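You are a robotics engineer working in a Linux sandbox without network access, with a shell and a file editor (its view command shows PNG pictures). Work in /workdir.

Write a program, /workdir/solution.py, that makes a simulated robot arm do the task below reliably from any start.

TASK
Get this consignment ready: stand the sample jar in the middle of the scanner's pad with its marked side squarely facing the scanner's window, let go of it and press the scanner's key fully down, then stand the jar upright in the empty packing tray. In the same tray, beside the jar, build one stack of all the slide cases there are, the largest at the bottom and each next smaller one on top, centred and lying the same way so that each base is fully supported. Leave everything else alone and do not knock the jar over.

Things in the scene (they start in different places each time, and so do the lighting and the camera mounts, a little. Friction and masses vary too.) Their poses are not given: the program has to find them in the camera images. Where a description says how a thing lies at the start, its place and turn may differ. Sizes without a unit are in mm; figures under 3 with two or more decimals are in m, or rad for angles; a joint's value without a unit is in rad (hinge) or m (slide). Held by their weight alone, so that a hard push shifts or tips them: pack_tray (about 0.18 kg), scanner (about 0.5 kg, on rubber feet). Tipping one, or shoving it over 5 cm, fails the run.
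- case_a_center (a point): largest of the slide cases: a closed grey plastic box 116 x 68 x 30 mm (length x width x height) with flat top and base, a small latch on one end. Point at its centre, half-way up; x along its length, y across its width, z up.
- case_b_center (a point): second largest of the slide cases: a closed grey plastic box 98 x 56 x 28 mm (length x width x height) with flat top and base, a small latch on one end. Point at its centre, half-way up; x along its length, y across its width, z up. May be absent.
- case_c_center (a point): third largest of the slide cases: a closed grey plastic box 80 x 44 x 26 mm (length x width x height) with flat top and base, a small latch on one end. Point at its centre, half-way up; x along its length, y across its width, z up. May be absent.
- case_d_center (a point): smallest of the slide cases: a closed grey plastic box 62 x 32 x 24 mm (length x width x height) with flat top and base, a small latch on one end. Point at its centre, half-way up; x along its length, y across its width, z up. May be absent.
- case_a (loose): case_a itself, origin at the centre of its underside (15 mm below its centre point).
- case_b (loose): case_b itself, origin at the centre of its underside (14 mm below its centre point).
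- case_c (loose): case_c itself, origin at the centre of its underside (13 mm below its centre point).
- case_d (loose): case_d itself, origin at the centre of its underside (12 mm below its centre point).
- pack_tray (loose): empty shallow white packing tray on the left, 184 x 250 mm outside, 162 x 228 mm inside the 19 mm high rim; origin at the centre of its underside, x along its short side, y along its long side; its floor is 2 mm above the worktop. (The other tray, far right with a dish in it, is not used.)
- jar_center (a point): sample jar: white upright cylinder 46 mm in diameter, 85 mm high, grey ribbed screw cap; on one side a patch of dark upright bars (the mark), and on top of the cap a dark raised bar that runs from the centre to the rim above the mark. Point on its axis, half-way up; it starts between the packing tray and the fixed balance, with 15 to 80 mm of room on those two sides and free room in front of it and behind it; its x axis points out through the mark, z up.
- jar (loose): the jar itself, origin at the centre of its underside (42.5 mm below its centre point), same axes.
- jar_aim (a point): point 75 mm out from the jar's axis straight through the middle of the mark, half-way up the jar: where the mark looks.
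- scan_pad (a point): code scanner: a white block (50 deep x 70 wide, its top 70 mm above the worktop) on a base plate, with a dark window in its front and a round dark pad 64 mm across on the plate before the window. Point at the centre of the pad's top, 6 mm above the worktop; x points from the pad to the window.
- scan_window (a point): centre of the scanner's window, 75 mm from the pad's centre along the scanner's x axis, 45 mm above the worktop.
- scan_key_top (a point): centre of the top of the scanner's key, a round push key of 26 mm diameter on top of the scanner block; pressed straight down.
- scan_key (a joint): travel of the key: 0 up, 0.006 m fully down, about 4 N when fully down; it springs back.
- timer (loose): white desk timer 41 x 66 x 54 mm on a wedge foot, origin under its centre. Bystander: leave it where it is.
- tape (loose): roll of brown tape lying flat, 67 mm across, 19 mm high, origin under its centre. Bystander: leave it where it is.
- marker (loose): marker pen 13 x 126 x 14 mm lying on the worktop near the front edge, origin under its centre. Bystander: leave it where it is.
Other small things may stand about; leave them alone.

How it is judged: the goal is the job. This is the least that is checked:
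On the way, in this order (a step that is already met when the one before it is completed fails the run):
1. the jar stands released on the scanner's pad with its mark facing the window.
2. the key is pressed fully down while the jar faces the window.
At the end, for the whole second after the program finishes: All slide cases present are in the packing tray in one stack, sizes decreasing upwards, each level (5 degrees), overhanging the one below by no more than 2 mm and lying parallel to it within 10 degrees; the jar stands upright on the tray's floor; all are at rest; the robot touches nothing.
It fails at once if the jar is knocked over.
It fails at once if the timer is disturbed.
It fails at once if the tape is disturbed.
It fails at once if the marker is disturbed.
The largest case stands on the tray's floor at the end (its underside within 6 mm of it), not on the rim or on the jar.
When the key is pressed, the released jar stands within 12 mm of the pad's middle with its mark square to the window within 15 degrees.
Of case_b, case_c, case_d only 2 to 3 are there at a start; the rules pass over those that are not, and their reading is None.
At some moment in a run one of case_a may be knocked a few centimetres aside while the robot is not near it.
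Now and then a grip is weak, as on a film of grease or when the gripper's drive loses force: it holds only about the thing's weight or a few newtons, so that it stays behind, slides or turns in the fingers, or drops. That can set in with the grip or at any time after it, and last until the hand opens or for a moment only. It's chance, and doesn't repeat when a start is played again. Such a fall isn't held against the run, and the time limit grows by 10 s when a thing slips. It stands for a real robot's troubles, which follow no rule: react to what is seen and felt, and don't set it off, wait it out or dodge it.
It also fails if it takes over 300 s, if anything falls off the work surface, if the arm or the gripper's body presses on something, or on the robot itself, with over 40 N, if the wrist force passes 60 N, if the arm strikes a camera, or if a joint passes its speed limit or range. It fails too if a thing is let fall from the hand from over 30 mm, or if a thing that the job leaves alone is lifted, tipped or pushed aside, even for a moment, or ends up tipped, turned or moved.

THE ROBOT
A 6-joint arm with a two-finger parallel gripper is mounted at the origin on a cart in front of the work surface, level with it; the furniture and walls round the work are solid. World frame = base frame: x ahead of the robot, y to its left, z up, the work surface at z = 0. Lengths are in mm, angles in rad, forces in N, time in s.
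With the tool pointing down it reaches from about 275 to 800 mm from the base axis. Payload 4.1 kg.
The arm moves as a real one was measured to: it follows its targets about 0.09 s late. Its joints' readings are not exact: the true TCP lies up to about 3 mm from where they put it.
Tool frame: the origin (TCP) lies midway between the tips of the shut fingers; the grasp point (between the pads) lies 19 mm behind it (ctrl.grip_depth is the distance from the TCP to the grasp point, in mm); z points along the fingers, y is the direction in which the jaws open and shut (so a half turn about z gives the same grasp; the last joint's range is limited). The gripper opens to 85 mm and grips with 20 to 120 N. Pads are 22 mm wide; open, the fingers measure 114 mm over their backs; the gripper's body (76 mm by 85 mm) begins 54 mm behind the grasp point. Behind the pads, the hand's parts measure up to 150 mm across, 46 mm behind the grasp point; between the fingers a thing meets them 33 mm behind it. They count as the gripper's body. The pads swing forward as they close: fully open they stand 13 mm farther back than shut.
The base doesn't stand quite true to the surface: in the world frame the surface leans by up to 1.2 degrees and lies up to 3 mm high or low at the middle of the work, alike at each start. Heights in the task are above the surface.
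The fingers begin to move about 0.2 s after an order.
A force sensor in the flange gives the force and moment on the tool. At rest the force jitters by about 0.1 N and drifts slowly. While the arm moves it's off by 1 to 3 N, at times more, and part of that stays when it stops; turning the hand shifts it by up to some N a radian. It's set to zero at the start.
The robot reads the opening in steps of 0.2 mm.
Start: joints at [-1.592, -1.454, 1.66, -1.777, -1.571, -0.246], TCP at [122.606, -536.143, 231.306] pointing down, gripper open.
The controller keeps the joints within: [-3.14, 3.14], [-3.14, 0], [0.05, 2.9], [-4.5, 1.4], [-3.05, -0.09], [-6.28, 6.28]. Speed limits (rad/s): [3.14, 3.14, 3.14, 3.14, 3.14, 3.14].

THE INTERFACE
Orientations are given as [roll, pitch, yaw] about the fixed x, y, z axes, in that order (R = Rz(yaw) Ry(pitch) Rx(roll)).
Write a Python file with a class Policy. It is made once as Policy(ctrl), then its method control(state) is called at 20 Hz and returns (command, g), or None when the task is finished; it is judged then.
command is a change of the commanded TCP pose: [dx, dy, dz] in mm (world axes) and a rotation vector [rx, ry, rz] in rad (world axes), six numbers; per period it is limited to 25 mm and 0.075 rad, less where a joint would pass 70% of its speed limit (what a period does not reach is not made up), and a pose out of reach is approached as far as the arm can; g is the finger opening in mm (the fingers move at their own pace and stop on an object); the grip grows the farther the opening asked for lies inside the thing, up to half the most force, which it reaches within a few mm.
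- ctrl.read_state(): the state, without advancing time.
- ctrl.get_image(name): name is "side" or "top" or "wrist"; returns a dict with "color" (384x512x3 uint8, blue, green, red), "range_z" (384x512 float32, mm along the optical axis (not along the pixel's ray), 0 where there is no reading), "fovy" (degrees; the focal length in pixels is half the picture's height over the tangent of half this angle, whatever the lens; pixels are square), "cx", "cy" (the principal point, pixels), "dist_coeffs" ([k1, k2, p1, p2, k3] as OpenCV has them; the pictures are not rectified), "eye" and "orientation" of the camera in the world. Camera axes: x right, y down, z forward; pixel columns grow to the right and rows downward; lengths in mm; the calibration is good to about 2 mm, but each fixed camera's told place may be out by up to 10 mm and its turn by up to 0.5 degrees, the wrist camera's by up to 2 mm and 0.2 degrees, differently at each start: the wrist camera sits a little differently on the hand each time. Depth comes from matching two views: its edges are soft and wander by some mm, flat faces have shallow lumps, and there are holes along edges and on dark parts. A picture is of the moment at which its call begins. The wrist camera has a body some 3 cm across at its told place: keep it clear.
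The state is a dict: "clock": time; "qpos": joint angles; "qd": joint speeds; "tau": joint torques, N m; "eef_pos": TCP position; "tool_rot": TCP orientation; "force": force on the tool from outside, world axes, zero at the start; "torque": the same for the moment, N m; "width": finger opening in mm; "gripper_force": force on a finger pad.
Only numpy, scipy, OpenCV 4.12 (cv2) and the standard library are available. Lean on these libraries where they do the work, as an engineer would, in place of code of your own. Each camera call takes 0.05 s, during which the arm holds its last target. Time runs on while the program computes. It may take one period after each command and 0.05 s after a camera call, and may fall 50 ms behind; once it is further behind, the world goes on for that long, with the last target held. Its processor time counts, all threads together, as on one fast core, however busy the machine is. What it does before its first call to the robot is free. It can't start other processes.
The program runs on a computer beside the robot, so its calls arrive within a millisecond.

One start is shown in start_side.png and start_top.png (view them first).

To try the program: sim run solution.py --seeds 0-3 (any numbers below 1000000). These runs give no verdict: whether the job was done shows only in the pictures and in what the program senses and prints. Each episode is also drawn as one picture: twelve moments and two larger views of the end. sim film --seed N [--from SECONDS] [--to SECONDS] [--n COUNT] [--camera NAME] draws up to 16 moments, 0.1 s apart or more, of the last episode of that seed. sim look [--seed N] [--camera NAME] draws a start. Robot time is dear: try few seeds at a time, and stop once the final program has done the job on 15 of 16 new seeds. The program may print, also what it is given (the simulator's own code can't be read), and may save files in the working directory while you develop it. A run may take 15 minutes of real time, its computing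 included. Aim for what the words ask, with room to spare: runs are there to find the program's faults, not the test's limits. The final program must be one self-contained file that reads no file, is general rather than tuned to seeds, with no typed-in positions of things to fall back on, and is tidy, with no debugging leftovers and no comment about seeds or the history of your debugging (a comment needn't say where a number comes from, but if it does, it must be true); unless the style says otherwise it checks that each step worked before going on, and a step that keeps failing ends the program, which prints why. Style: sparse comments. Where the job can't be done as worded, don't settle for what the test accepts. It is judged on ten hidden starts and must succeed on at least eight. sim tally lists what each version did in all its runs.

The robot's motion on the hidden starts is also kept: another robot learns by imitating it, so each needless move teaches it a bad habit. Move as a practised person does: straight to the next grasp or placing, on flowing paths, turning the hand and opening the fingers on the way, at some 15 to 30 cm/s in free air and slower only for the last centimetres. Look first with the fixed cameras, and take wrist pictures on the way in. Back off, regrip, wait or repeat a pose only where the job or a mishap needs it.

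View /workdir/start_side.png

View /workdir/start_top.png

```bash
cd /workdir; ls -la; sim --help; nproc; free -g; python3 -c "import numpy, scipy, cv2; print(numpy.__version__, scipy.__version__, cv2.__version__)"; python3 --version; pip list 2>/dev/null
```

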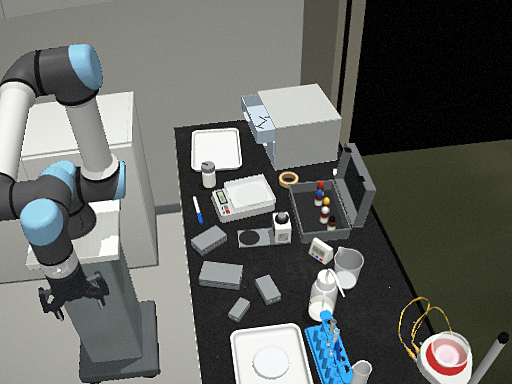

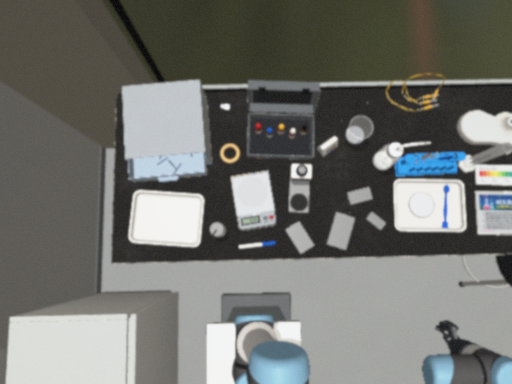

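```text
total 644
drwxr-xr-x  3 agent agent   4096 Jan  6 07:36 .
drwxr-xr-x 23 root  root    4096 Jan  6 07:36 ..
drwxr-xr-x  2 agent agent   4096 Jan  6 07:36 pics
-rw-r--r--  1 agent agent 357758 Jan  1  1970 start_side.png
-rw-r--r--  1 agent agent 284334 Jan  1  1970 start_top.png
usage: sim [-h] {run,look,film,tally} ...

positional arguments:
  {run,look,film,tally}

options:
  -h, --help            show this help message and exit
4
               total        used        free      shared  buff/cache   available
Mem:               7           0           7           0           0           7
Swap:              0           0           0
2.3.5 1.16.1 4.12.0
Python 3.13.15
```

```bash
cd /workdir; for c in run look film tally; do sim $c --help; done; ls pics; python3 -c "
import cv2
for n in ['side','top']:
    im=cv2.imread(f'start_{n}.png'); print(im.shape)
    c = im[100:384,150:400] if n=='side' else im[60:280,100:480]
    cv2.imwrite(f'/tmp/{n}.png',cv2.resize(c,None,fx=4,fy=4,interpolation=cv2.INTER_CUBIC))
"
```

View /tmp/side.png

View /tmp/top.png

```text
usage: sim run [-h] [--seeds SEEDS] [--film] program

positional arguments:
  program

options:
  -h, --help     show this help message and exit
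  --seeds SEEDS
  --film
usage: sim look [-h] [--seed SEED] [--camera CAMERA]

options:
  -h, --help       show this help message and exit
  --seed SEED
  --camera CAMERA
usage: sim film [-h] [--seed SEED] [--from START] [--to STOP] [--n N]
                [--camera CAMERA]

options:
  -h, --help       show this help message and exit
  --seed SEED
  --from START
  --to STOP
  --n N
  --camera CAMERA
usage: sim tally [-h] [program]

positional arguments:
  program

options:
  -h, --help  show this help message and exit
(384, 512, 3)
(384, 512, 3)
```

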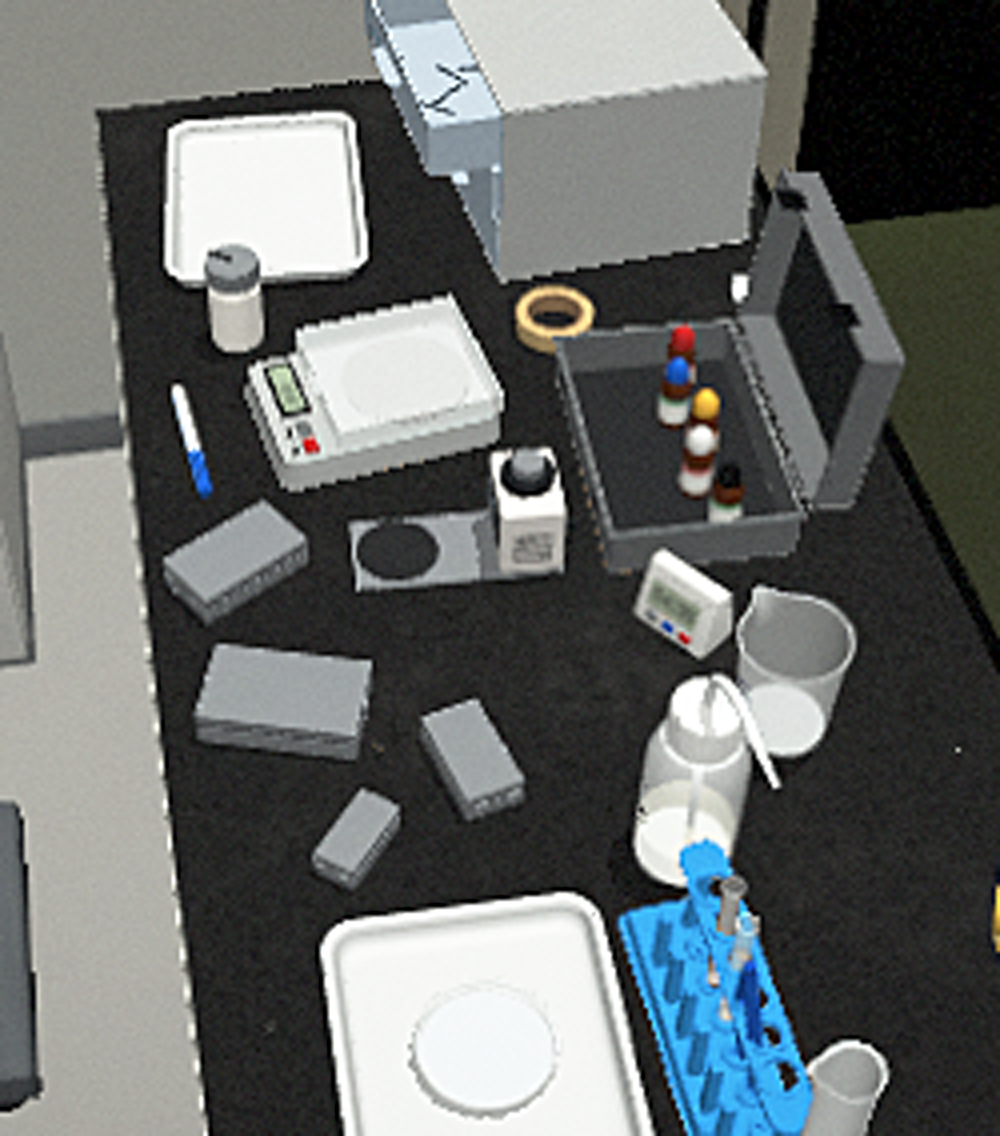

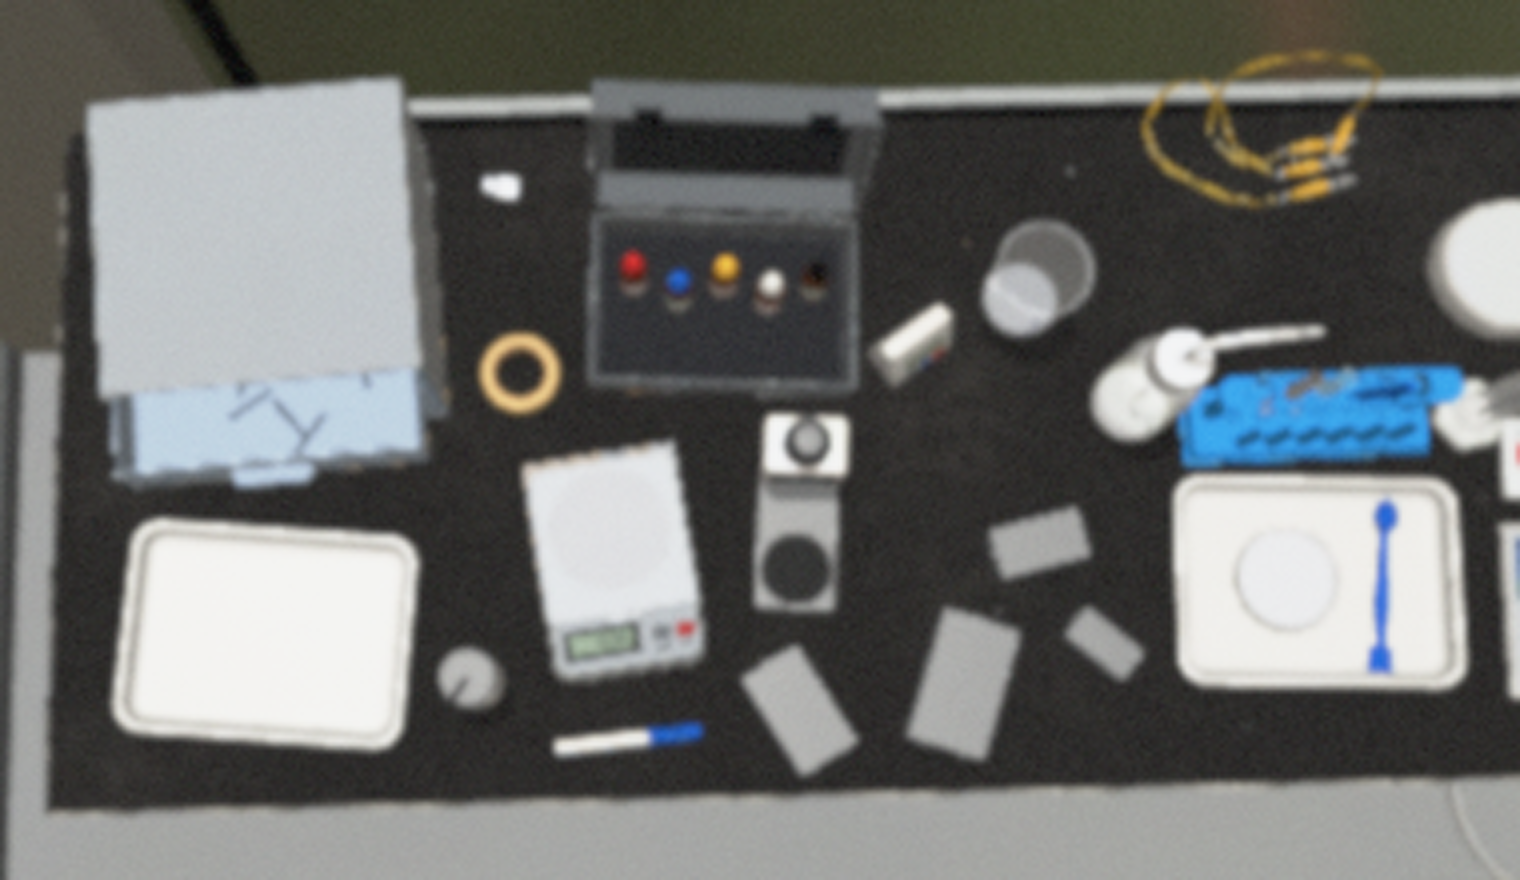

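```bash
cd /workdir; mkdir -p data dev; cat > dev/cap.py <<'E'
import numpy as np, pickle, time, os
class Policy:
    def __init__(s, ctrl):
        s.c=ctrl
    def control(s, st):
        d={n:s.c.get_image(n) for n in ['top','side','wrist']}
        d['top2']=s.c.get_image('top'); d['side2']=s.c.get_image('side')
        d['st']=st
        print(st, s.c.grip_depth, [a for a in dir(s.c) if not a.startswith('_')])
        for n in ['top','side','wrist']:
            print(n,{k:v for k,v in d[n].items() if k not in('color','range_z')})
        pickle.dump(d,open('/workdir/data/start_%d.pkl'%time.time_ns(),'wb'))
        return None
E
time sim run dev/cap.py --seeds 0-7; ls data pics
```

```text
seed 0: ran (1.55 s)
  peaks (forces smoothed over 0.04 s; joint_speed as a share of its limit): {'wrist_N': 0.03, 'joint_speed': 0.0}
  printed:
    {'clock': 0.0, 'qpos': array([-1.592112, -1.453512,  1.660032, -1.777296, -1.5708  , -0.246132]), 'qd': array([ 9.03605008e-04, -4.36416453e-04, -1.24657417e-03, -1.03733514e-03,
           -8.46576211e-04,  3.04314647e-05]), 'tau': array([ 3.34311537e-01, -2.84779954e+01, -2.25776039e+01, -2.49398435e+00,
            1.85131279e-03,  2.07842169e-03]), 'eef_pos': array([ 122.5997159 , -536.13114327,  231.29665076]), 'tool_rot': array([-3.14159126e+00,  2.06091810e-05, -1.34598000e+00]), 'force': array([0., 0., 0.]), 'torque': array([-7.81701398e-05, -1.09987884e-03,  6.65328149e-04]), 'gripper_force': 0.0, 'width': 85.34} 18.700000000000003 ['MotionError', 'get_image', 'grip_depth', 'read_state']
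    top {'fovy': 51.35782062653681, 'cx': 262.64095038222405, 'cy': 189.7723271568178, 'dist_coeffs': array([-0.00558061,  0.        ,  0.        ,  0.        ,  0.        ]), 'eye': array([ 409.09415737,  -10.26951926, 1384.36498305]), 'orientation': array([-2.99540998, -0.01593091, -1.57098139])}
    side {'fovy': 42.275829373868156, 'cx': 250.45870630007292, 'cy': 190.1634512943604, 'dist_coeffs': array([-0.2215663,  0.       ,  0.       ,  0.       ,  0.       ]), 'eye': array([  380.99555358, -1193.87793781,  1150.74233726]), 'orientation': array([-2.31704833,  0.02229424, -0.18984545])}
    wrist {'fovy': 68.22923575312463, 'cx': 253.92668306255823, 'cy': 193.02245396505649, 'dist_coeffs': array([-0.0225253,  0.       ,  0.       ,  0.       ,  0.       ]), 'eye': array([ 133.07878703, -606.77352117,  374.43207973]), 'orientation': array([ 2.85815324e+00, -1.94985123e-04, -2.91638456e+00])}
seed 1: ran (1.55 s)
  peaks (forces smoothed over 0.04 s; joint_speed as a share of its limit): {'wrist_N': 0.03, 'joint_speed': 0.0}
  printed:
    {'clock': 0.0, 'qpos': array([-1.5921  , -1.453488,  1.660008, -1.777308, -1.5708  , -0.246096]), 'qd': array([-0.00024457,  0.00037297, -0.00100169, -0.00041541,  0.00234845,
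            0.00147917]), 'tau': array([ 3.35441737e-01, -2.84848297e+01, -2.25750244e+01, -2.49321036e+00,
            7.61056233e-03,  4.84710349e-03]), 'eef_pos': array([ 122.60586379, -536.14307972,  231.29665703]), 'tool_rot': array([ 3.14159112e+00,  8.97078027e-06, -1.34600400e+00]), 'force': array([0., 0., 0.]), 'torque': array([0.01274822, 0.00849832, 0.00480367]), 'gripper_force': 0.0, 'width': 85.34} 18.700000000000003 ['MotionError', 'get_image', 'grip_depth', 'read_state']
    top {'fovy': 51.35782062653681, 'cx': 262.64095038222405, 'cy': 189.7723271568178, 'dist_coeffs': array([-0.00558061,  0.        ,  0.        ,  0.        ,  0.        ]), 'eye': array([ 403.89420571,  -19.55743703, 1376.85572278]), 'orientation': array([-3.01932056, -0.01581262, -1.58979133])}
    side {'fovy': 42.275829373868156, 'cx': 250.45870630007292, 'cy': 190.1634512943604, 'dist_coeffs': array([-0.2215663,  0.       ,  0.       ,  0.       ,  0.       ]), 'eye': array([  398.779985  , -1188.96816088,  1174.29052413]), 'orientation': array([-2.34522284,  0.01101712, -0.17251562])}
    wrist {'fovy': 68.22923575312463, 'cx': 253.92668306255823, 'cy': 193.02245396505649, 'dist_coeffs': array([-0.0225253,  0.       ,  0.       ,  0.       ,  0.       ]), 'eye': array([ 133.07771318, -606.77366549,  374.43243041]), 'orientation': array([ 2.85815324e+00, -1.94985123e-04, -2.91638456e+00])}
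seed 2: ran (1.55 s)
  peaks (forces smoothed over 0.04 s; joint_speed as a share of its limit): {'wrist_N': 0.03, 'joint_speed': 0.0}
  printed:
    {'clock': 0.0, 'qpos': array([-1.592076, -1.453488,  1.66002 , -1.777296, -1.570812, -0.246072]), 'qd': array([-0.00045163, -0.00066368,  0.001472  ,  0.00025275,  0.00154392,
           -0.00119044]), 'tau': array([ 3.34330260e-01, -2.84894238e+01, -2.25778076e+01, -2.49408825e+00,
            2.32422444e-03, -3.76055214e-03]), 'eef_pos': array([ 122.61561128, -536.13254267,  231.28965316]), 'tool_rot': array([ 3.14158533e+00,  3.51709395e-05, -1.34600400e+00]), 'force': array([0., 0., 0.]), 'torque': array([-0.0001957 ,  0.00185204,  0.00139661]), 'gripper_force': 0.0, 'width': 85.34} 18.700000000000003 ['MotionError', 'get_image', 'grip_depth', 'read_state']
    top {'fovy': 51.35782062653681, 'cx': 262.64095038222405, 'cy': 189.7723271568178, 'dist_coeffs': array([-0.00558061,  0.        ,  0.        ,  0.        ,  0.        ]), 'eye': array([ 393.80082717,  -28.52226197, 1410.36275609]), 'orientation': array([-2.99724041, -0.00605286, -1.60059337])}
    side {'fovy': 42.275829373868156, 'cx': 250.45870630007292, 'cy': 190.1634512943604, 'dist_coeffs': array([-0.2215663,  0.       ,  0.       ,  0.       ,  0.       ]), 'eye': array([  404.94956388, -1191.61599991,  1170.0984158 ]), 'orientation': array([-2.30735365,  0.01164723, -0.17957139])}
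    wrist {'fovy': 68.22923575312463, 'cx': 253.92668306255823, 'cy': 193.02245396505649, 'dist_coeffs': array([-0.0225253,  0.       ,  0.       ,  0.       ,  0.       ]), 'eye': array([ 133.07735058, -606.77391819,  374.43242527]), 'orientation': array([ 2.85815324e+00, -1.94985123e-04, -2.91638456e+00])}
seed 3: ran (1.55 s)
  peaks (forces smoothed over 0.04 s; joint_speed as a share of its limit): {'wrist_N': 0.03, 'joint_speed': 0.0}
  printed:
    {'clock': 0.0, 'qpos': array([-1.592088, -1.453488,  1.659996, -1.777296, -1.570776, -0.246096]), 'qd': array([-0.00072506,  0.00090986,  0.00059786,  0.00058327,  0.00020986,
           -0.00080053]), 'tau': array([ 3.29968146e-01, -2.84971424e+01, -2.25789817e+01, -2.48824111e+00,
            4.78362285e-03, -7.53710786e-04]), 'eef_pos': array([ 122.61883708, -536.14271244,  231.30126113]), 'tool_rot': array([-3.14157091e+00,  3.12391348e-06, -1.34599200e+00]), 'force': array([0., 0., 0.]), 'torque': array([-0.01003597,  0.00157191,  0.00765067]), 'gripper_force': 0.0, 'width': 85.34} 18.700000000000003 ['MotionError', 'get_image', 'grip_depth', 'read_state']
    top {'fovy': 51.35782062653681, 'cx': 262.64095038222405, 'cy': 189.7723271568178, 'dist_coeffs': array([-0.00558061,  0.        ,  0.        ,  0.        ,  0.        ]), 'eye': array([ 408.56287416,  -28.78356296, 1404.38228951]), 'orientation': array([-3.01225132, -0.01207391, -1.58303195])}
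    side {'fovy': 42.275829373868156, 'cx': 250.45870630007292, 'cy': 190.1634512943604, 'dist_coeffs': array([-0.2215663,  0.       ,  0.       ,  0.       ,  0.       ]), 'eye': array([  380.5848794 , -1192.32275315,  1167.59662019]), 'orientation': array([-2.32626342, -0.0221823 , -0.16628867])}
    wrist {'fovy': 68.22923575312463, 'cx': 253.92668306255823, 'cy': 193.02245396505649, 'dist_coeffs': array([-0.0225253,  0.       ,  0.       ,  0.       ,  0.       ]), 'eye': array([ 133.07836895, -606.77334861,  374.43235439]), 'orientation': array([ 2.85815324e+00, -1.94985123e-04, -2.91638456e+00])}
seed 4: ran (1.55 s)
  peaks (forces smoothed over 0.04 s; joint_speed as a share of its limit): {'wrist_N': 0.03, 'joint_speed': 0.0}
  printed:
    {'clock': 0.0, 'qpos': array([-1.592088, -1.453488,  1.660008, -1.777284, -1.570788, -0.246096]), 'qd': array([-1.08137500e-04,  4.73452953e-04, -5.61132680e-05, -1.08744018e-03,
           -2.28476561e-04,  4.25385553e-04]), 'tau': array([ 3.33421339e-01, -2.84934676e+01, -2.25790051e+01, -2.49202145e+00,
           -2.33676481e-03, -2.85832791e-03]), 'eef_pos': array([ 122.61571725, -536.1351181 ,  231.29425717]), 'tool_rot': array([-3.14157670e+00,  2.93242485e-05, -1.34599200e+00]), 'force': array([0., 0., 0.]), 'torque': array([ 0.0017803 , -0.00332976,  0.01558163]), 'gripper_force': 0.0, 'width': 85.34} 18.700000000000003 ['MotionError', 'get_image', 'grip_depth', 'read_state']
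    top {'fovy': 51.35782062653681, 'cx': 262.64095038222405, 'cy': 189.7723271568178, 'dist_coeffs': array([-0.00558061,  0.        ,  0.        ,  0.        ,  0.        ]), 'eye': array([ 406.88486097,  -22.0041377 , 1371.72778606]), 'orientation': array([-2.99278501, -0.01772694, -1.60605195])}
    side {'fovy': 42.275829373868156, 'cx': 250.45870630007292, 'cy': 190.1634512943604, 'dist_coeffs': array([-0.2215663,  0.       ,  0.       ,  0.       ,  0.       ]), 'eye': array([  387.61495543, -1189.06513079,  1175.00849661]), 'orientation': array([-2.32683378, -0.0121425 , -0.16757584])}
    wrist {'fovy': 68.22923575312463, 'cx': 253.92668306255823, 'cy': 193.02245396505649, 'dist_coeffs': array([-0.0225253,  0.       ,  0.       ,  0.       ,  0.       ]), 'eye': array([ 133.07737267, -606.77379383,  374.43249132]), 'orientation': array([ 2.85815324e+00, -1.94985123e-04, -2.91638456e+00])}
seed 5: ran (1.55 s)
  peaks (forces smoothed over 0.04 s; joint_speed as a share of its limit): {'wrist_N': 0.03, 'joint_speed': 0.0}
  printed:
    {'clock': 0.0, 'qpos': array([-1.592088, -1.453512,  1.660008, -1.77732 , -1.570788, -0.24612 ]), 'qd': array([ 5.24496680e-04,  1.83258744e-03, -3.93316907e-04, -1.82823685e-03,
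            1.04958539e-03,  4.32568301e-06]), 'tau': array([ 3.33936862e-01, -2.85030198e+01, -2.25842253e+01, -2.48961928e+00,
           -3.73558851e-03,  2.42011662e-03]), 'eef_pos': array([ 122.61554261, -536.14331939,  231.31065892]), 'tool_rot': array([-3.14159132e+00, -2.88680376e-05, -1.34596800e+00]), 'force': array([0., 0., 0.]), 'torque': array([-0.01499562, -0.00527413, -0.00127934]), 'gripper_force': 0.0, 'width': 85.34} 18.700000000000003 ['MotionError', 'get_image', 'grip_depth', 'read_state']
    top {'fovy': 51.35782062653681, 'cx': 262.64095038222405, 'cy': 189.7723271568178, 'dist_coeffs': array([-0.00558061,  0.        ,  0.        ,  0.        ,  0.        ]), 'eye': array([ 382.68037359,  -22.10266373, 1403.00878448]), 'orientation': array([-2.9865972 , -0.01529077, -1.59316831])}
    side {'fovy': 42.275829373868156, 'cx': 250.45870630007292, 'cy': 190.1634512943604, 'dist_coeffs': array([-0.2215663,  0.       ,  0.       ,  0.       ,  0.       ]), 'eye': array([  407.48978046, -1199.72172614,  1162.50770023]), 'orientation': array([-2.3097617 ,  0.01628338, -0.15834504])}
    wrist {'fovy': 68.22923575312463, 'cx': 253.92668306255823, 'cy': 193.02245396505649, 'dist_coeffs': array([-0.0225253,  0.       ,  0.       ,  0.       ,  0.       ]), 'eye': array([ 133.07806636, -606.77375389,  374.43223341]), 'orientation': array([ 2.85815324e+00, -1.94985123e-04, -2.91638456e+00])}
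seed 6: ran (1.55 s)
  peaks (forces smoothed over 0.04 s; joint_speed as a share of its limit): {'wrist_N': 0.03, 'joint_speed': 0.0}
  printed:
    {'clock': 0.0, 'qpos': array([-1.592112, -1.453512,  1.660008, -1.777308, -1.570824, -0.246084]), 'qd': array([-8.24256750e-04,  1.51179360e-03,  5.38473059e-04, -1.21853881e-03,
            5.93720558e-06,  5.49255085e-04]), 'tau': array([ 3.31800692e-01, -2.84940177e+01, -2.25781524e+01, -2.48713732e+00,
            7.31212115e-03,  2.32420720e-03]), 'eef_pos': array([ 122.5929049 , -536.1427722 ,  231.30945895]), 'tool_rot': array([ 3.14156200e+00, -8.45962245e-06, -1.34602800e+00]), 'force': array([0., 0., 0.]), 'torque': array([ 0.00185476, -0.01003531,  0.00691971]), 'gripper_force': 0.0, 'width': 85.34} 18.700000000000003 ['MotionError', 'get_image', 'grip_depth', 'read_state']
    top {'fovy': 51.35782062653681, 'cx': 262.64095038222405, 'cy': 189.7723271568178, 'dist_coeffs': array([-0.00558061,  0.        ,  0.        ,  0.        ,  0.        ]), 'eye': array([ 388.70652971,  -39.77304359, 1406.99539831]), 'orientation': array([-3.00158385, -0.01469632, -1.54549311])}
    side {'fovy': 42.275829373868156, 'cx': 250.45870630007292, 'cy': 190.1634512943604, 'dist_coeffs': array([-0.2215663,  0.       ,  0.       ,  0.       ,  0.       ]), 'eye': array([  382.30695797, -1194.79751452,  1178.1231636 ]), 'orientation': array([-2.31822293, -0.00677758, -0.17298531])}
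    wrist {'fovy': 68.22923575312463, 'cx': 253.92668306255823, 'cy': 193.02245396505649, 'dist_coeffs': array([-0.0225253,  0.       ,  0.       ,  0.       ,  0.       ]), 'eye': array([ 133.07788704, -606.77349943,  374.4324598 ]), 'orientation': array([ 2.85815324e+00, -1.94985123e-04, -2.91638456e+00])}
seed 7: ran (1.55 s)
  peaks (forces smoothed over 0.04 s; joint_speed as a share of its limit): {'wrist_N': 0.03, 'joint_speed': 0.0}
  printed:
    {'clock': 0.0, 'qpos': array([-1.592112, -1.453488,  1.659996, -1.777332, -1.570788, -0.24612 ]), 'qd': array([-0.00058877,  0.000143  ,  0.00050388, -0.00019678,  0.00191462,
           -0.00092932]), 'tau': array([ 3.33286008e-01, -2.84881416e+01, -2.25823768e+01, -2.48216694e+00,
           -1.66927390e-03, -7.25431561e-03]), 'eef_pos': array([ 122.60247978, -536.15542534,  231.30486118]), 'tool_rot': array([-3.14159132e+00, -2.88680376e-05, -1.34599200e+00]), 'force': array([0., 0., 0.]), 'torque': array([ 0.01182585, -0.00412199, -0.01091886]), 'gripper_force': 0.0, 'width': 85.34} 18.700000000000003 ['MotionError', 'get_image', 'grip_depth', 'read_state']
    top {'fovy': 51.35782062653681, 'cx': 262.64095038222405, 'cy': 189.7723271568178, 'dist_coeffs': array([-0.00558061,  0.        ,  0.        ,  0.        ,  0.        ]), 'eye': array([ 404.19976315,  -12.77821842, 1374.5152684 ]), 'orientation': array([-3.00823979, -0.03948247, -1.58459672])}
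    side {'fovy': 42.275829373868156, 'cx': 250.45870630007292, 'cy': 190.1634512943604, 'dist_coeffs': array([-0.2215663,  0.       ,  0.       ,  0.       ,  0.       ]), 'eye': array([  381.80392509, -1210.71059975,  1147.67482753]), 'orientation': array([-2.30335994, -0.01433586, -0.1535643 ])}
    wrist {'fovy': 68.22923575312463, 'cx': 253.92668306255823, 'cy': 193.02245396505649, 'dist_coeffs': array([-0.0225253,  0.       ,  0.       ,  0.       ,  0.       ]), 'eye': array([ 133.0765007 , -606.77346293,  374.43304352]), 'orientation': array([ 2.85815324e+00, -1.94985123e-04, -2.91638456e+00])}
8 run
data:
start_1799221054550732430.pkl
start_1799221054566647399.pkl
start_1799221054728733700.pkl
start_1799221054882470460.pkl
start_1799221061741394772.pkl
start_1799221061872080204.pkl
start_1799221061935917300.pkl
start_1799221062292056929.pkl

pics:

real	0m15.247s
user	0m0.025s
sys	0m0.007s
```

```bash
cd /workdir; cat > dev/geo.py <<'E'
import numpy as np, cv2, pickle, glob
from scipy.spatial.transform import Rotation as Rot
def KD(im):
    f=192/np.tan(np.radians(im['fovy'])/2)
    return np.array([[f,0,im['cx']],[0,f,im['cy']],[0,0,1]]),np.array(im['dist_coeffs'],float)
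def cloud(im):
    K,D=KD(im)
    u,v=np.meshgrid(np.arange(512.),np.arange(384.))
    n=cv2.undistortPoints(np.stack([u,v],-1).reshape(-1,1,2),K,D).reshape(384,512,2)
    r=np.dstack([n,np.ones((384,512))])@Rot.from_euler('xyz',im['orientation']).as_matrix().T
    P=r*im['range_z'][...,None]+im['eye']
    P[im['range_z']==0]=np.nan
    return P
def proj(im,P):
    K,D=KD(im)
    Q=(P.reshape(-1,3)-im['eye'])@Rot.from_euler('xyz',im['orientation']).as_matrix()
    n=Q[:,:2]/Q[:,2:]; r2=(n**2).sum(1,keepdims=True)
    return (n*(1+D[0]*r2)*K[0,0]+K[:2,2]).reshape(P.shape[:-1]+(2,))
def ortho(im,z,src=None,xr=(230,800),yr=(-550,550),s=1.):
    x=np.arange(xr[1],xr[0],-s); y=np.arange(yr[1],yr[0],-s)
    Y,X=np.meshgrid(y,x)
    uv=proj(im,np.dstack([X,Y,np.full_like(X,z)])).astype('f4')
    return cv2.remap(im['color'] if src is None else src,uv[...,0],uv[...,1],cv2.INTER_CUBIC if src is None else cv2.INTER_NEAREST)
def hcol(z,lo=-10,hi=100):
    c=cv2.applyColorMap(np.clip((np.nan_to_num(z)-lo)/(hi-lo)*255,0,255).astype('u1'),cv2.COLORMAP_TURBO); c[np.isnan(z)]=0; return c
def starts(): return [pickle.load(open(f,'rb')) for f in sorted(glob.glob('/workdir/data/start_*.pkl'))]
E
cat > dev/v1.py <<'E'
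from geo import *
S=starts()
rows=[ortho(d['top'],20,s=1.4) for d in S]
cv2.imwrite('/tmp/a.png',np.vstack([np.hstack(rows[i:i+2]) for i in range(0,8,2)]))
d=S[0]
o=[]
for n in ['top','side']:
    P=cloud(d[n]); o.append(np.hstack([cv2.resize(d[n]['color'],None,fx=2,fy=2),cv2.resize(hcol(P[...,2]),None,fx=2,fy=2,interpolation=0)]))
cv2.imwrite('/tmp/b.png',np.vstack(o))
cv2.imwrite('/tmp/c.png',np.hstack([d['wrist']['color'],hcol(d['wrist']['range_z'],0,400)]))
E
cd dev; python3 v1.py
```

View /tmp/a.png

View /tmp/b.png

View /tmp/c.png

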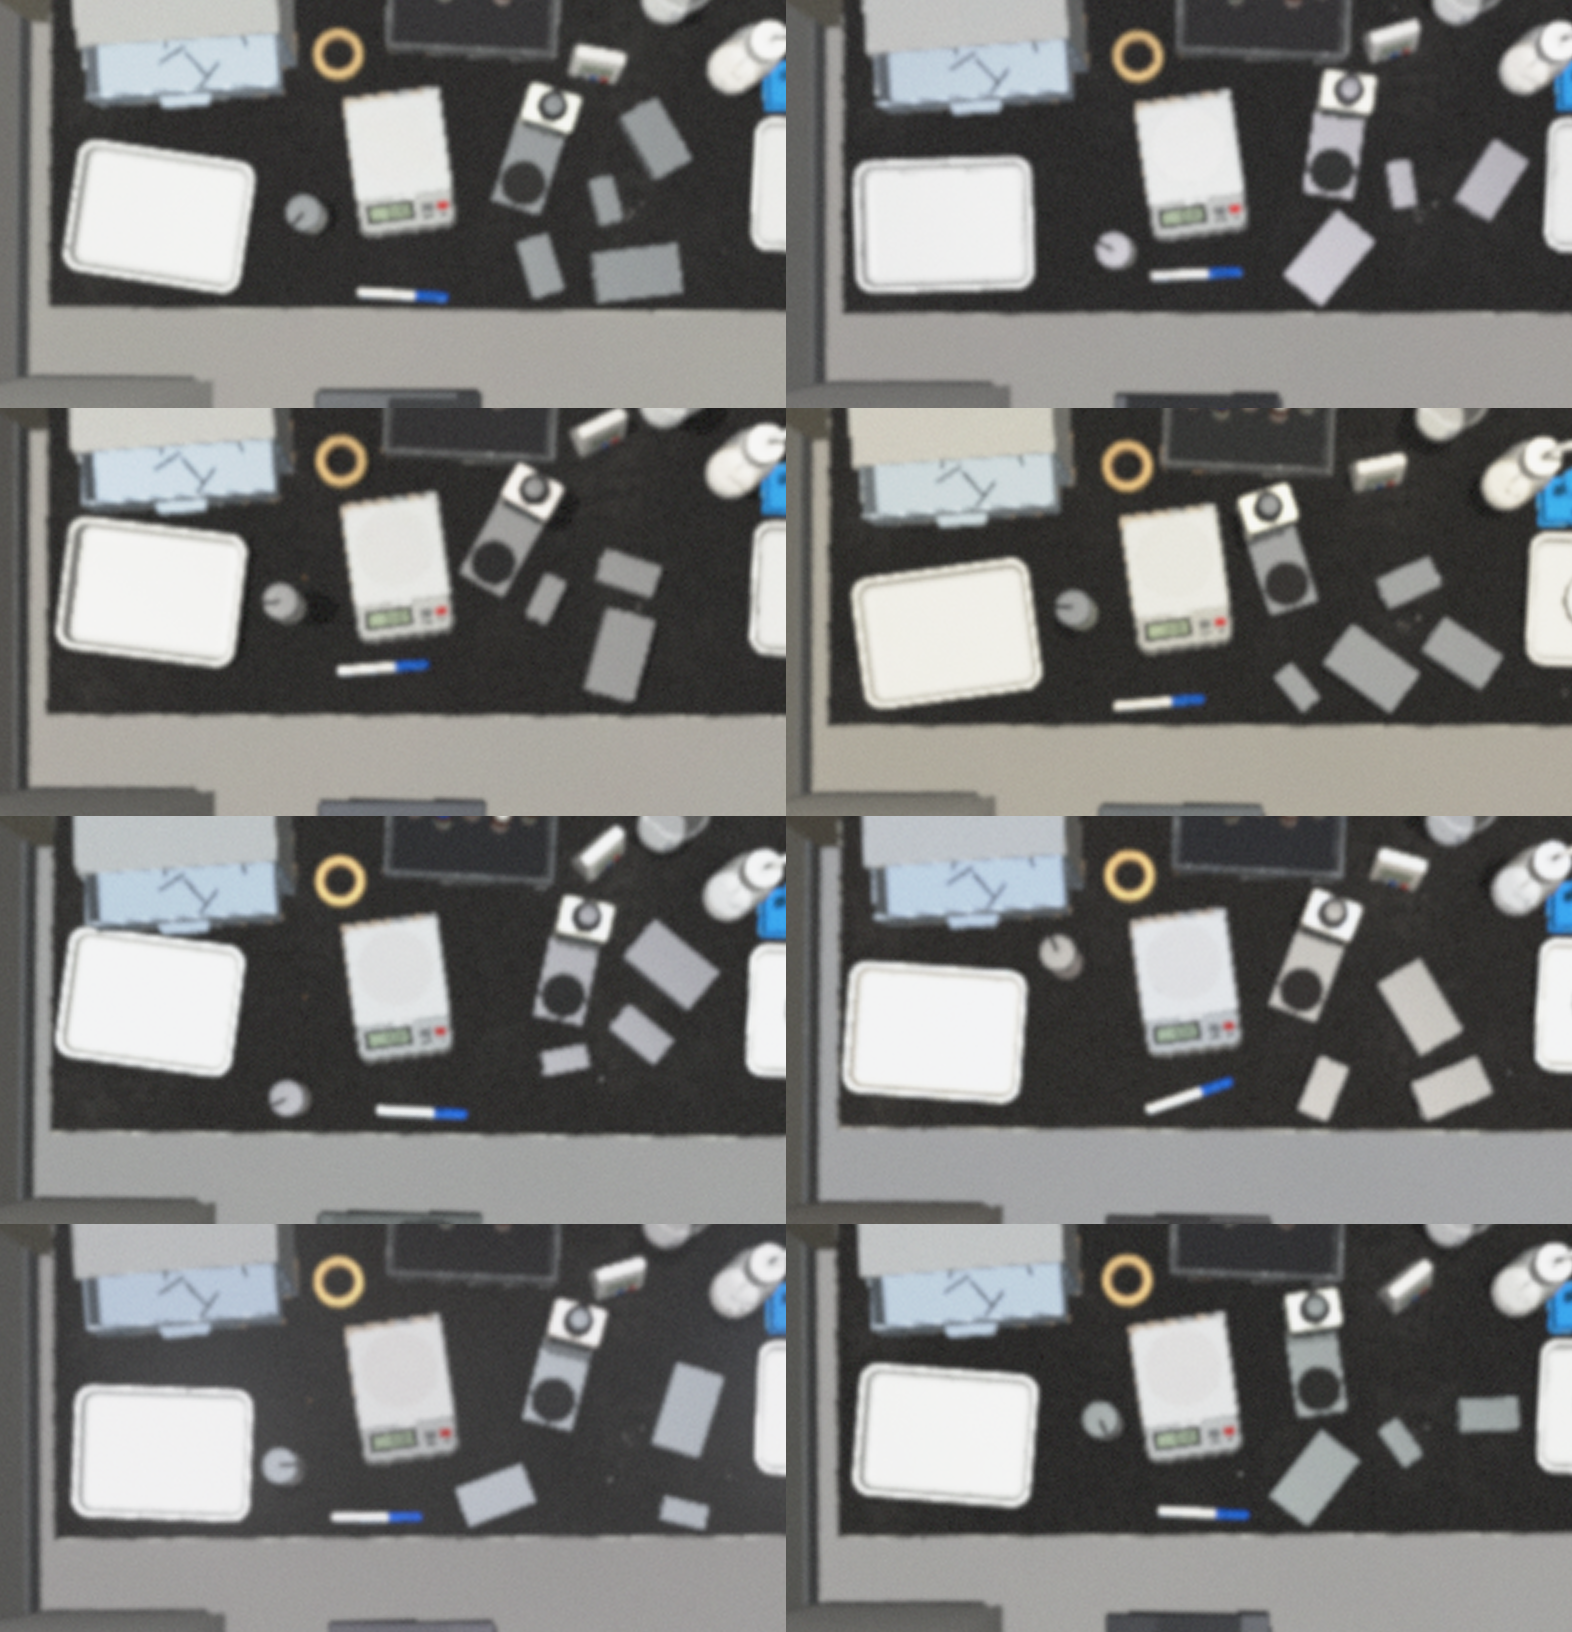

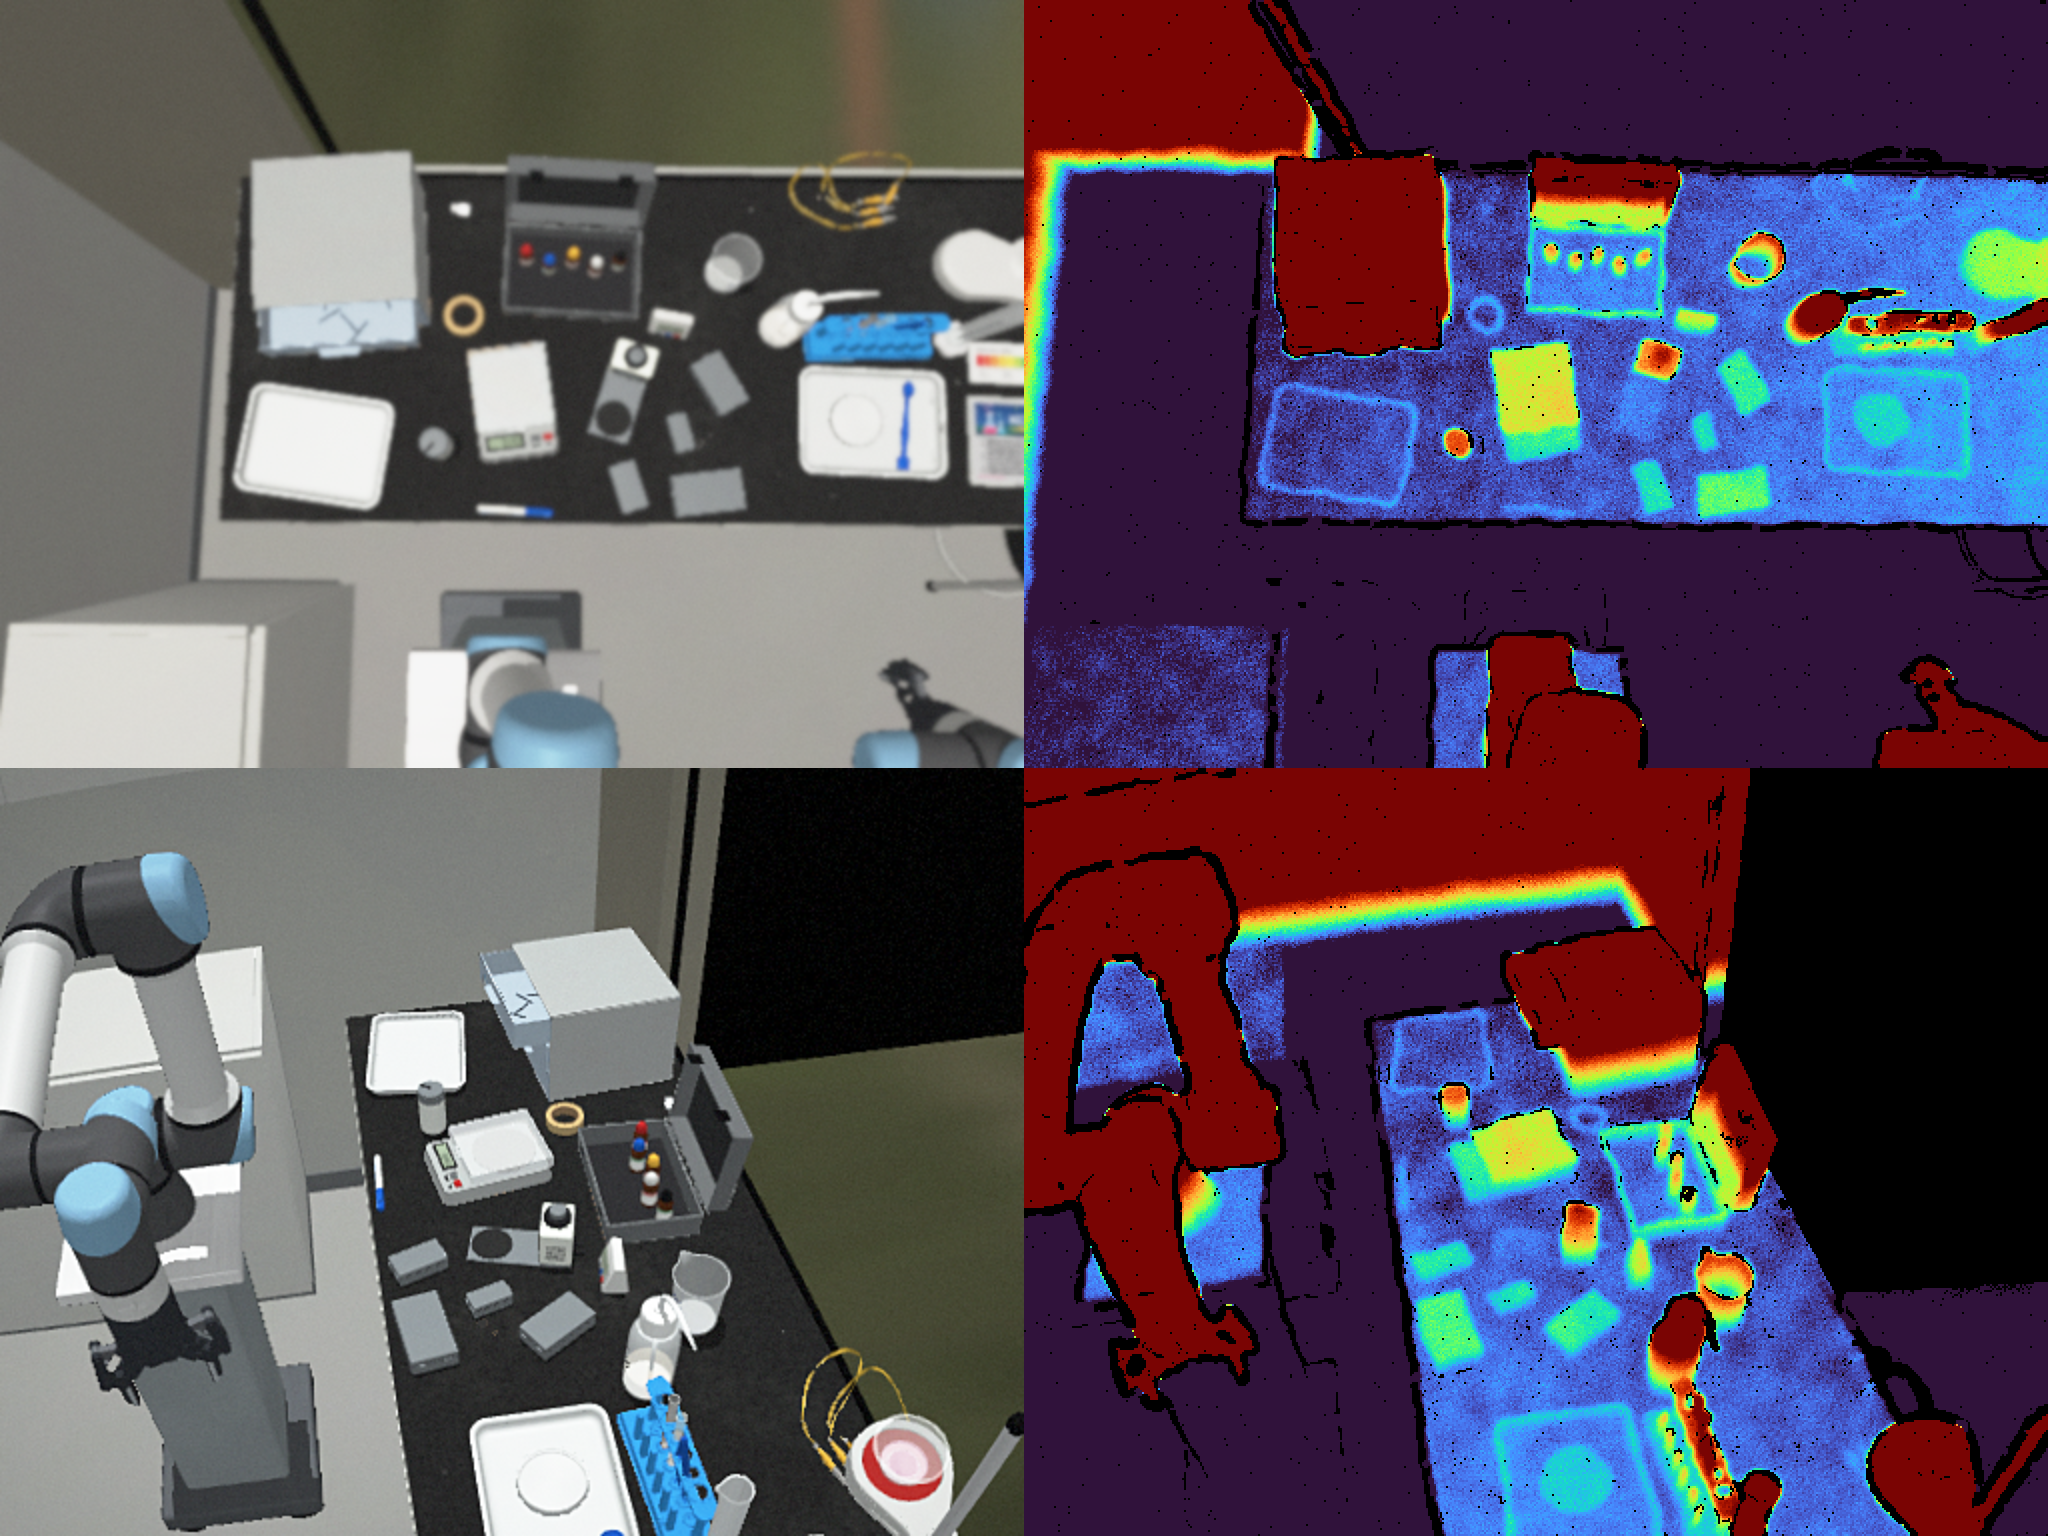

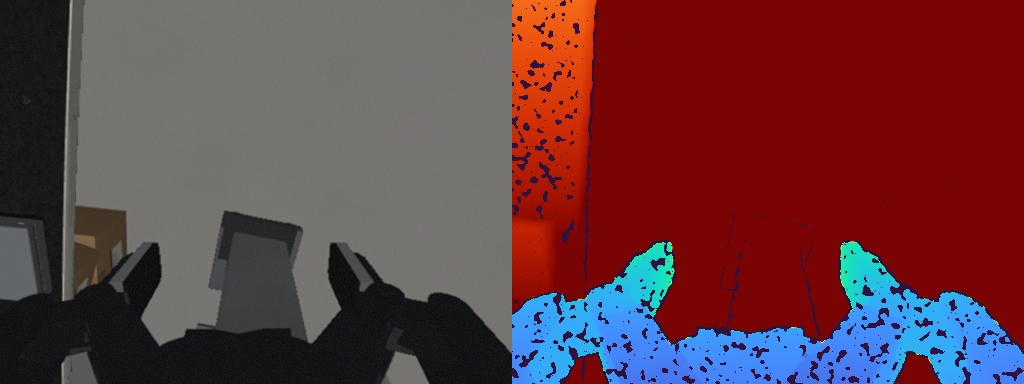

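```bash
cd /workdir/dev; cat > v2.py <<'E'
from geo import *
S=starts()
for d in S:
    out=[]
    for n in ['top','side']:
        P=cloud(d[n]); g=d[n]['color'].mean(2)
        m=(P[...,0]>290)&(P[...,0]<750)&(abs(P[...,1])<480)&(abs(P[...,2])<35)&(g<70)
        p=P[m]; A=np.c_[p[:,0]-450,p[:,1],np.ones(len(p))]; k=np.ones(len(p),bool)
        for t in [20,10,6,5]:
            c=np.linalg.lstsq(A[k],p[k,2],rcond=None)[0]; r=p[:,2]-A@c; k=abs(r)<t
        out+=[np.degrees(c[0]),np.degrees(c[1]),c[2],r[k].std(),np.median(g[m])]
    print(np.round(out,2))
d=S[0]
P=cloud(d['top']); 
for name,(u,v) in dict(box=(170,110),drawer=(170,163),bal=(255,195),balf=(258,222),key=(318,177),lid=(290,85),wall=(20,40),wall2=(100,40),bottle=(402,153),cab=(60,350),timer=(335,160)).items(): print(name,np.nanmedian(P[v-1:v+2,u-1:u+2].reshape(-1,3),0).round())
P=cloud(d['side'])
for name,(u,v) in dict(wall=(200,40),wall2=(280,40),drawer=(262,120)).items(): print(name,np.nanmedian(P[v-1:v+2,u-1:u+2].reshape(-1,3),0).round())
E
python3 v2.py
cat > fly.py <<'E'
import numpy as np, pickle, time
from scipy.spatial.transform import Rotation as Rot
class Policy:
    def __init__(s, ctrl):
        s.c=ctrl; s.gen=None; s.log=[]; s.ims=[]; s.g=85
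    def snap(s,tag,n='wrist'):
        st=s.c.read_state(); im=s.c.get_image(n); im['tag']=tag; im['st']=st; s.ims.append(im)
    def move(s,p,v=250,every=0):
        p=np.array(p,float); d=p-s.p; T=max(np.linalg.norm(d[:3])/v*1.5,abs(d[3])/1.0*1.5,.5); n=int(T*20); p0=s.p.copy()
        for i in range(1,n+1):
            u=i/n; q=p0+d*(3*u*u-2*u**3); e=q-s.p; s.p=q
            yield np.r_[e[:3],0,0,e[3]],s.g
            if every and i%every==0: s.snap('mov')
    def wait(s,n):
        for i in range(n): yield np.zeros(6),s.g
    def run(s):
        s.p=np.r_[s.st['eef_pos'],s.st['tool_rot'][2]]
        s.snap('top','top'); s.snap('side','side')
        for p,e in [((380,-280,180,0),12),((470,-130,170,0),0),((400,160,170,0),10),((400,160,120,-1.57),0),((380,300,150,-1.57),0)]:
            yield from s.move(p,every=e); yield from s.wait(6); s.snap('rest')
        s.snap('top','top')
        for g in (46,0):
            s.g=g; yield from s.wait(25); s.snap('g%d'%g)
        pickle.dump((s.log,s.ims),open('/workdir/data/fly_%d.pkl'%time.time_ns(),'wb'))
    def control(s, st):
        s.st=st
        if s.gen is None: s.gen=s.run()
        r=next(s.gen,None)
        s.log.append((st,s.p.copy(),s.g))
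        return r
E
cd ..; time sim run dev/fly.py --seeds 0-1; ls data pics
```

```text
[-0.27 -0.76 -0.53  2.49 47.67 -0.31 -0.58  0.33  2.54 41.67]
[-0.25 -1.15  3.74  2.51 45.33  0.31 -1.37 -9.41  2.53 42.33]
[ 0.1  -0.57  6.06  2.5  46.    0.09 -0.5   1.27  2.51 40.  ]
[-0.26 -0.42 -4.33  2.48 45.33 -0.19 -0.96 -5.91  2.52 38.67]
[-0.15 -0.71 -7.53  2.46 48.33 -0.27 -0.64  0.48  2.5  53.67]
[-0.09 -0.78 -9.12  2.51 47.67  0.08 -0.58  8.63  2.51 40.  ]
[ 1.000e-02 -1.060e+00  4.420e+00  2.470e+00  6.100e+01  1.200e-01
 -1.000e+00  2.770e+00  2.520e+00  3.767e+01]
[ 0.27 -0.73  1.04  2.47 45.   -0.1  -0.74  2.54  2.51 42.67]
box [837. 260. 184.]
drawer [681. 267. 123.]
bal [587.  -6.  56.]
balf [498. -16.  31.]
key [ 642. -213.   96.]
lid [ 915. -115.  197.]
wall [996. 663. 315.]
wall2 [992. 432. 324.]
bottle [ 707. -469.  163.]
cab [ 77. 637.  -7.]
timer [ 710. -280.   48.]
wall [523. 841. 190.]
wall2 [887. 838. 147.]
drawer [677. 249. 132.]
seed 0: ran (14.3 s)
  peaks (forces smoothed over 0.04 s; joint_speed as a share of its limit): {'wrist_N': 2.5, 'joint_speed': 0.32}
seed 1: ran (14.3 s)
  peaks (forces smoothed over 0.04 s; joint_speed as a share of its limit): {'wrist_N': 2.5, 'joint_speed': 0.32}
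seed 0 drawn, picture: /workdir/pics/film_10_0.png
seed 1 drawn, picture: /workdir/pics/film_10_1.png
2 run
data:
fly_1799221225513841230.pkl
fly_1799221225867345269.pkl
start_1799221054550732430.pkl
start_1799221054566647399.pkl
start_1799221054728733700.pkl
start_1799221054882470460.pkl
start_1799221061741394772.pkl
start_1799221061872080204.pkl
start_1799221061935917300.pkl
start_1799221062292056929.pkl

pics:
film_10_0.png
film_10_1.png

real	0m18.966s
user	0m0.026s
sys	0m0.004s
```

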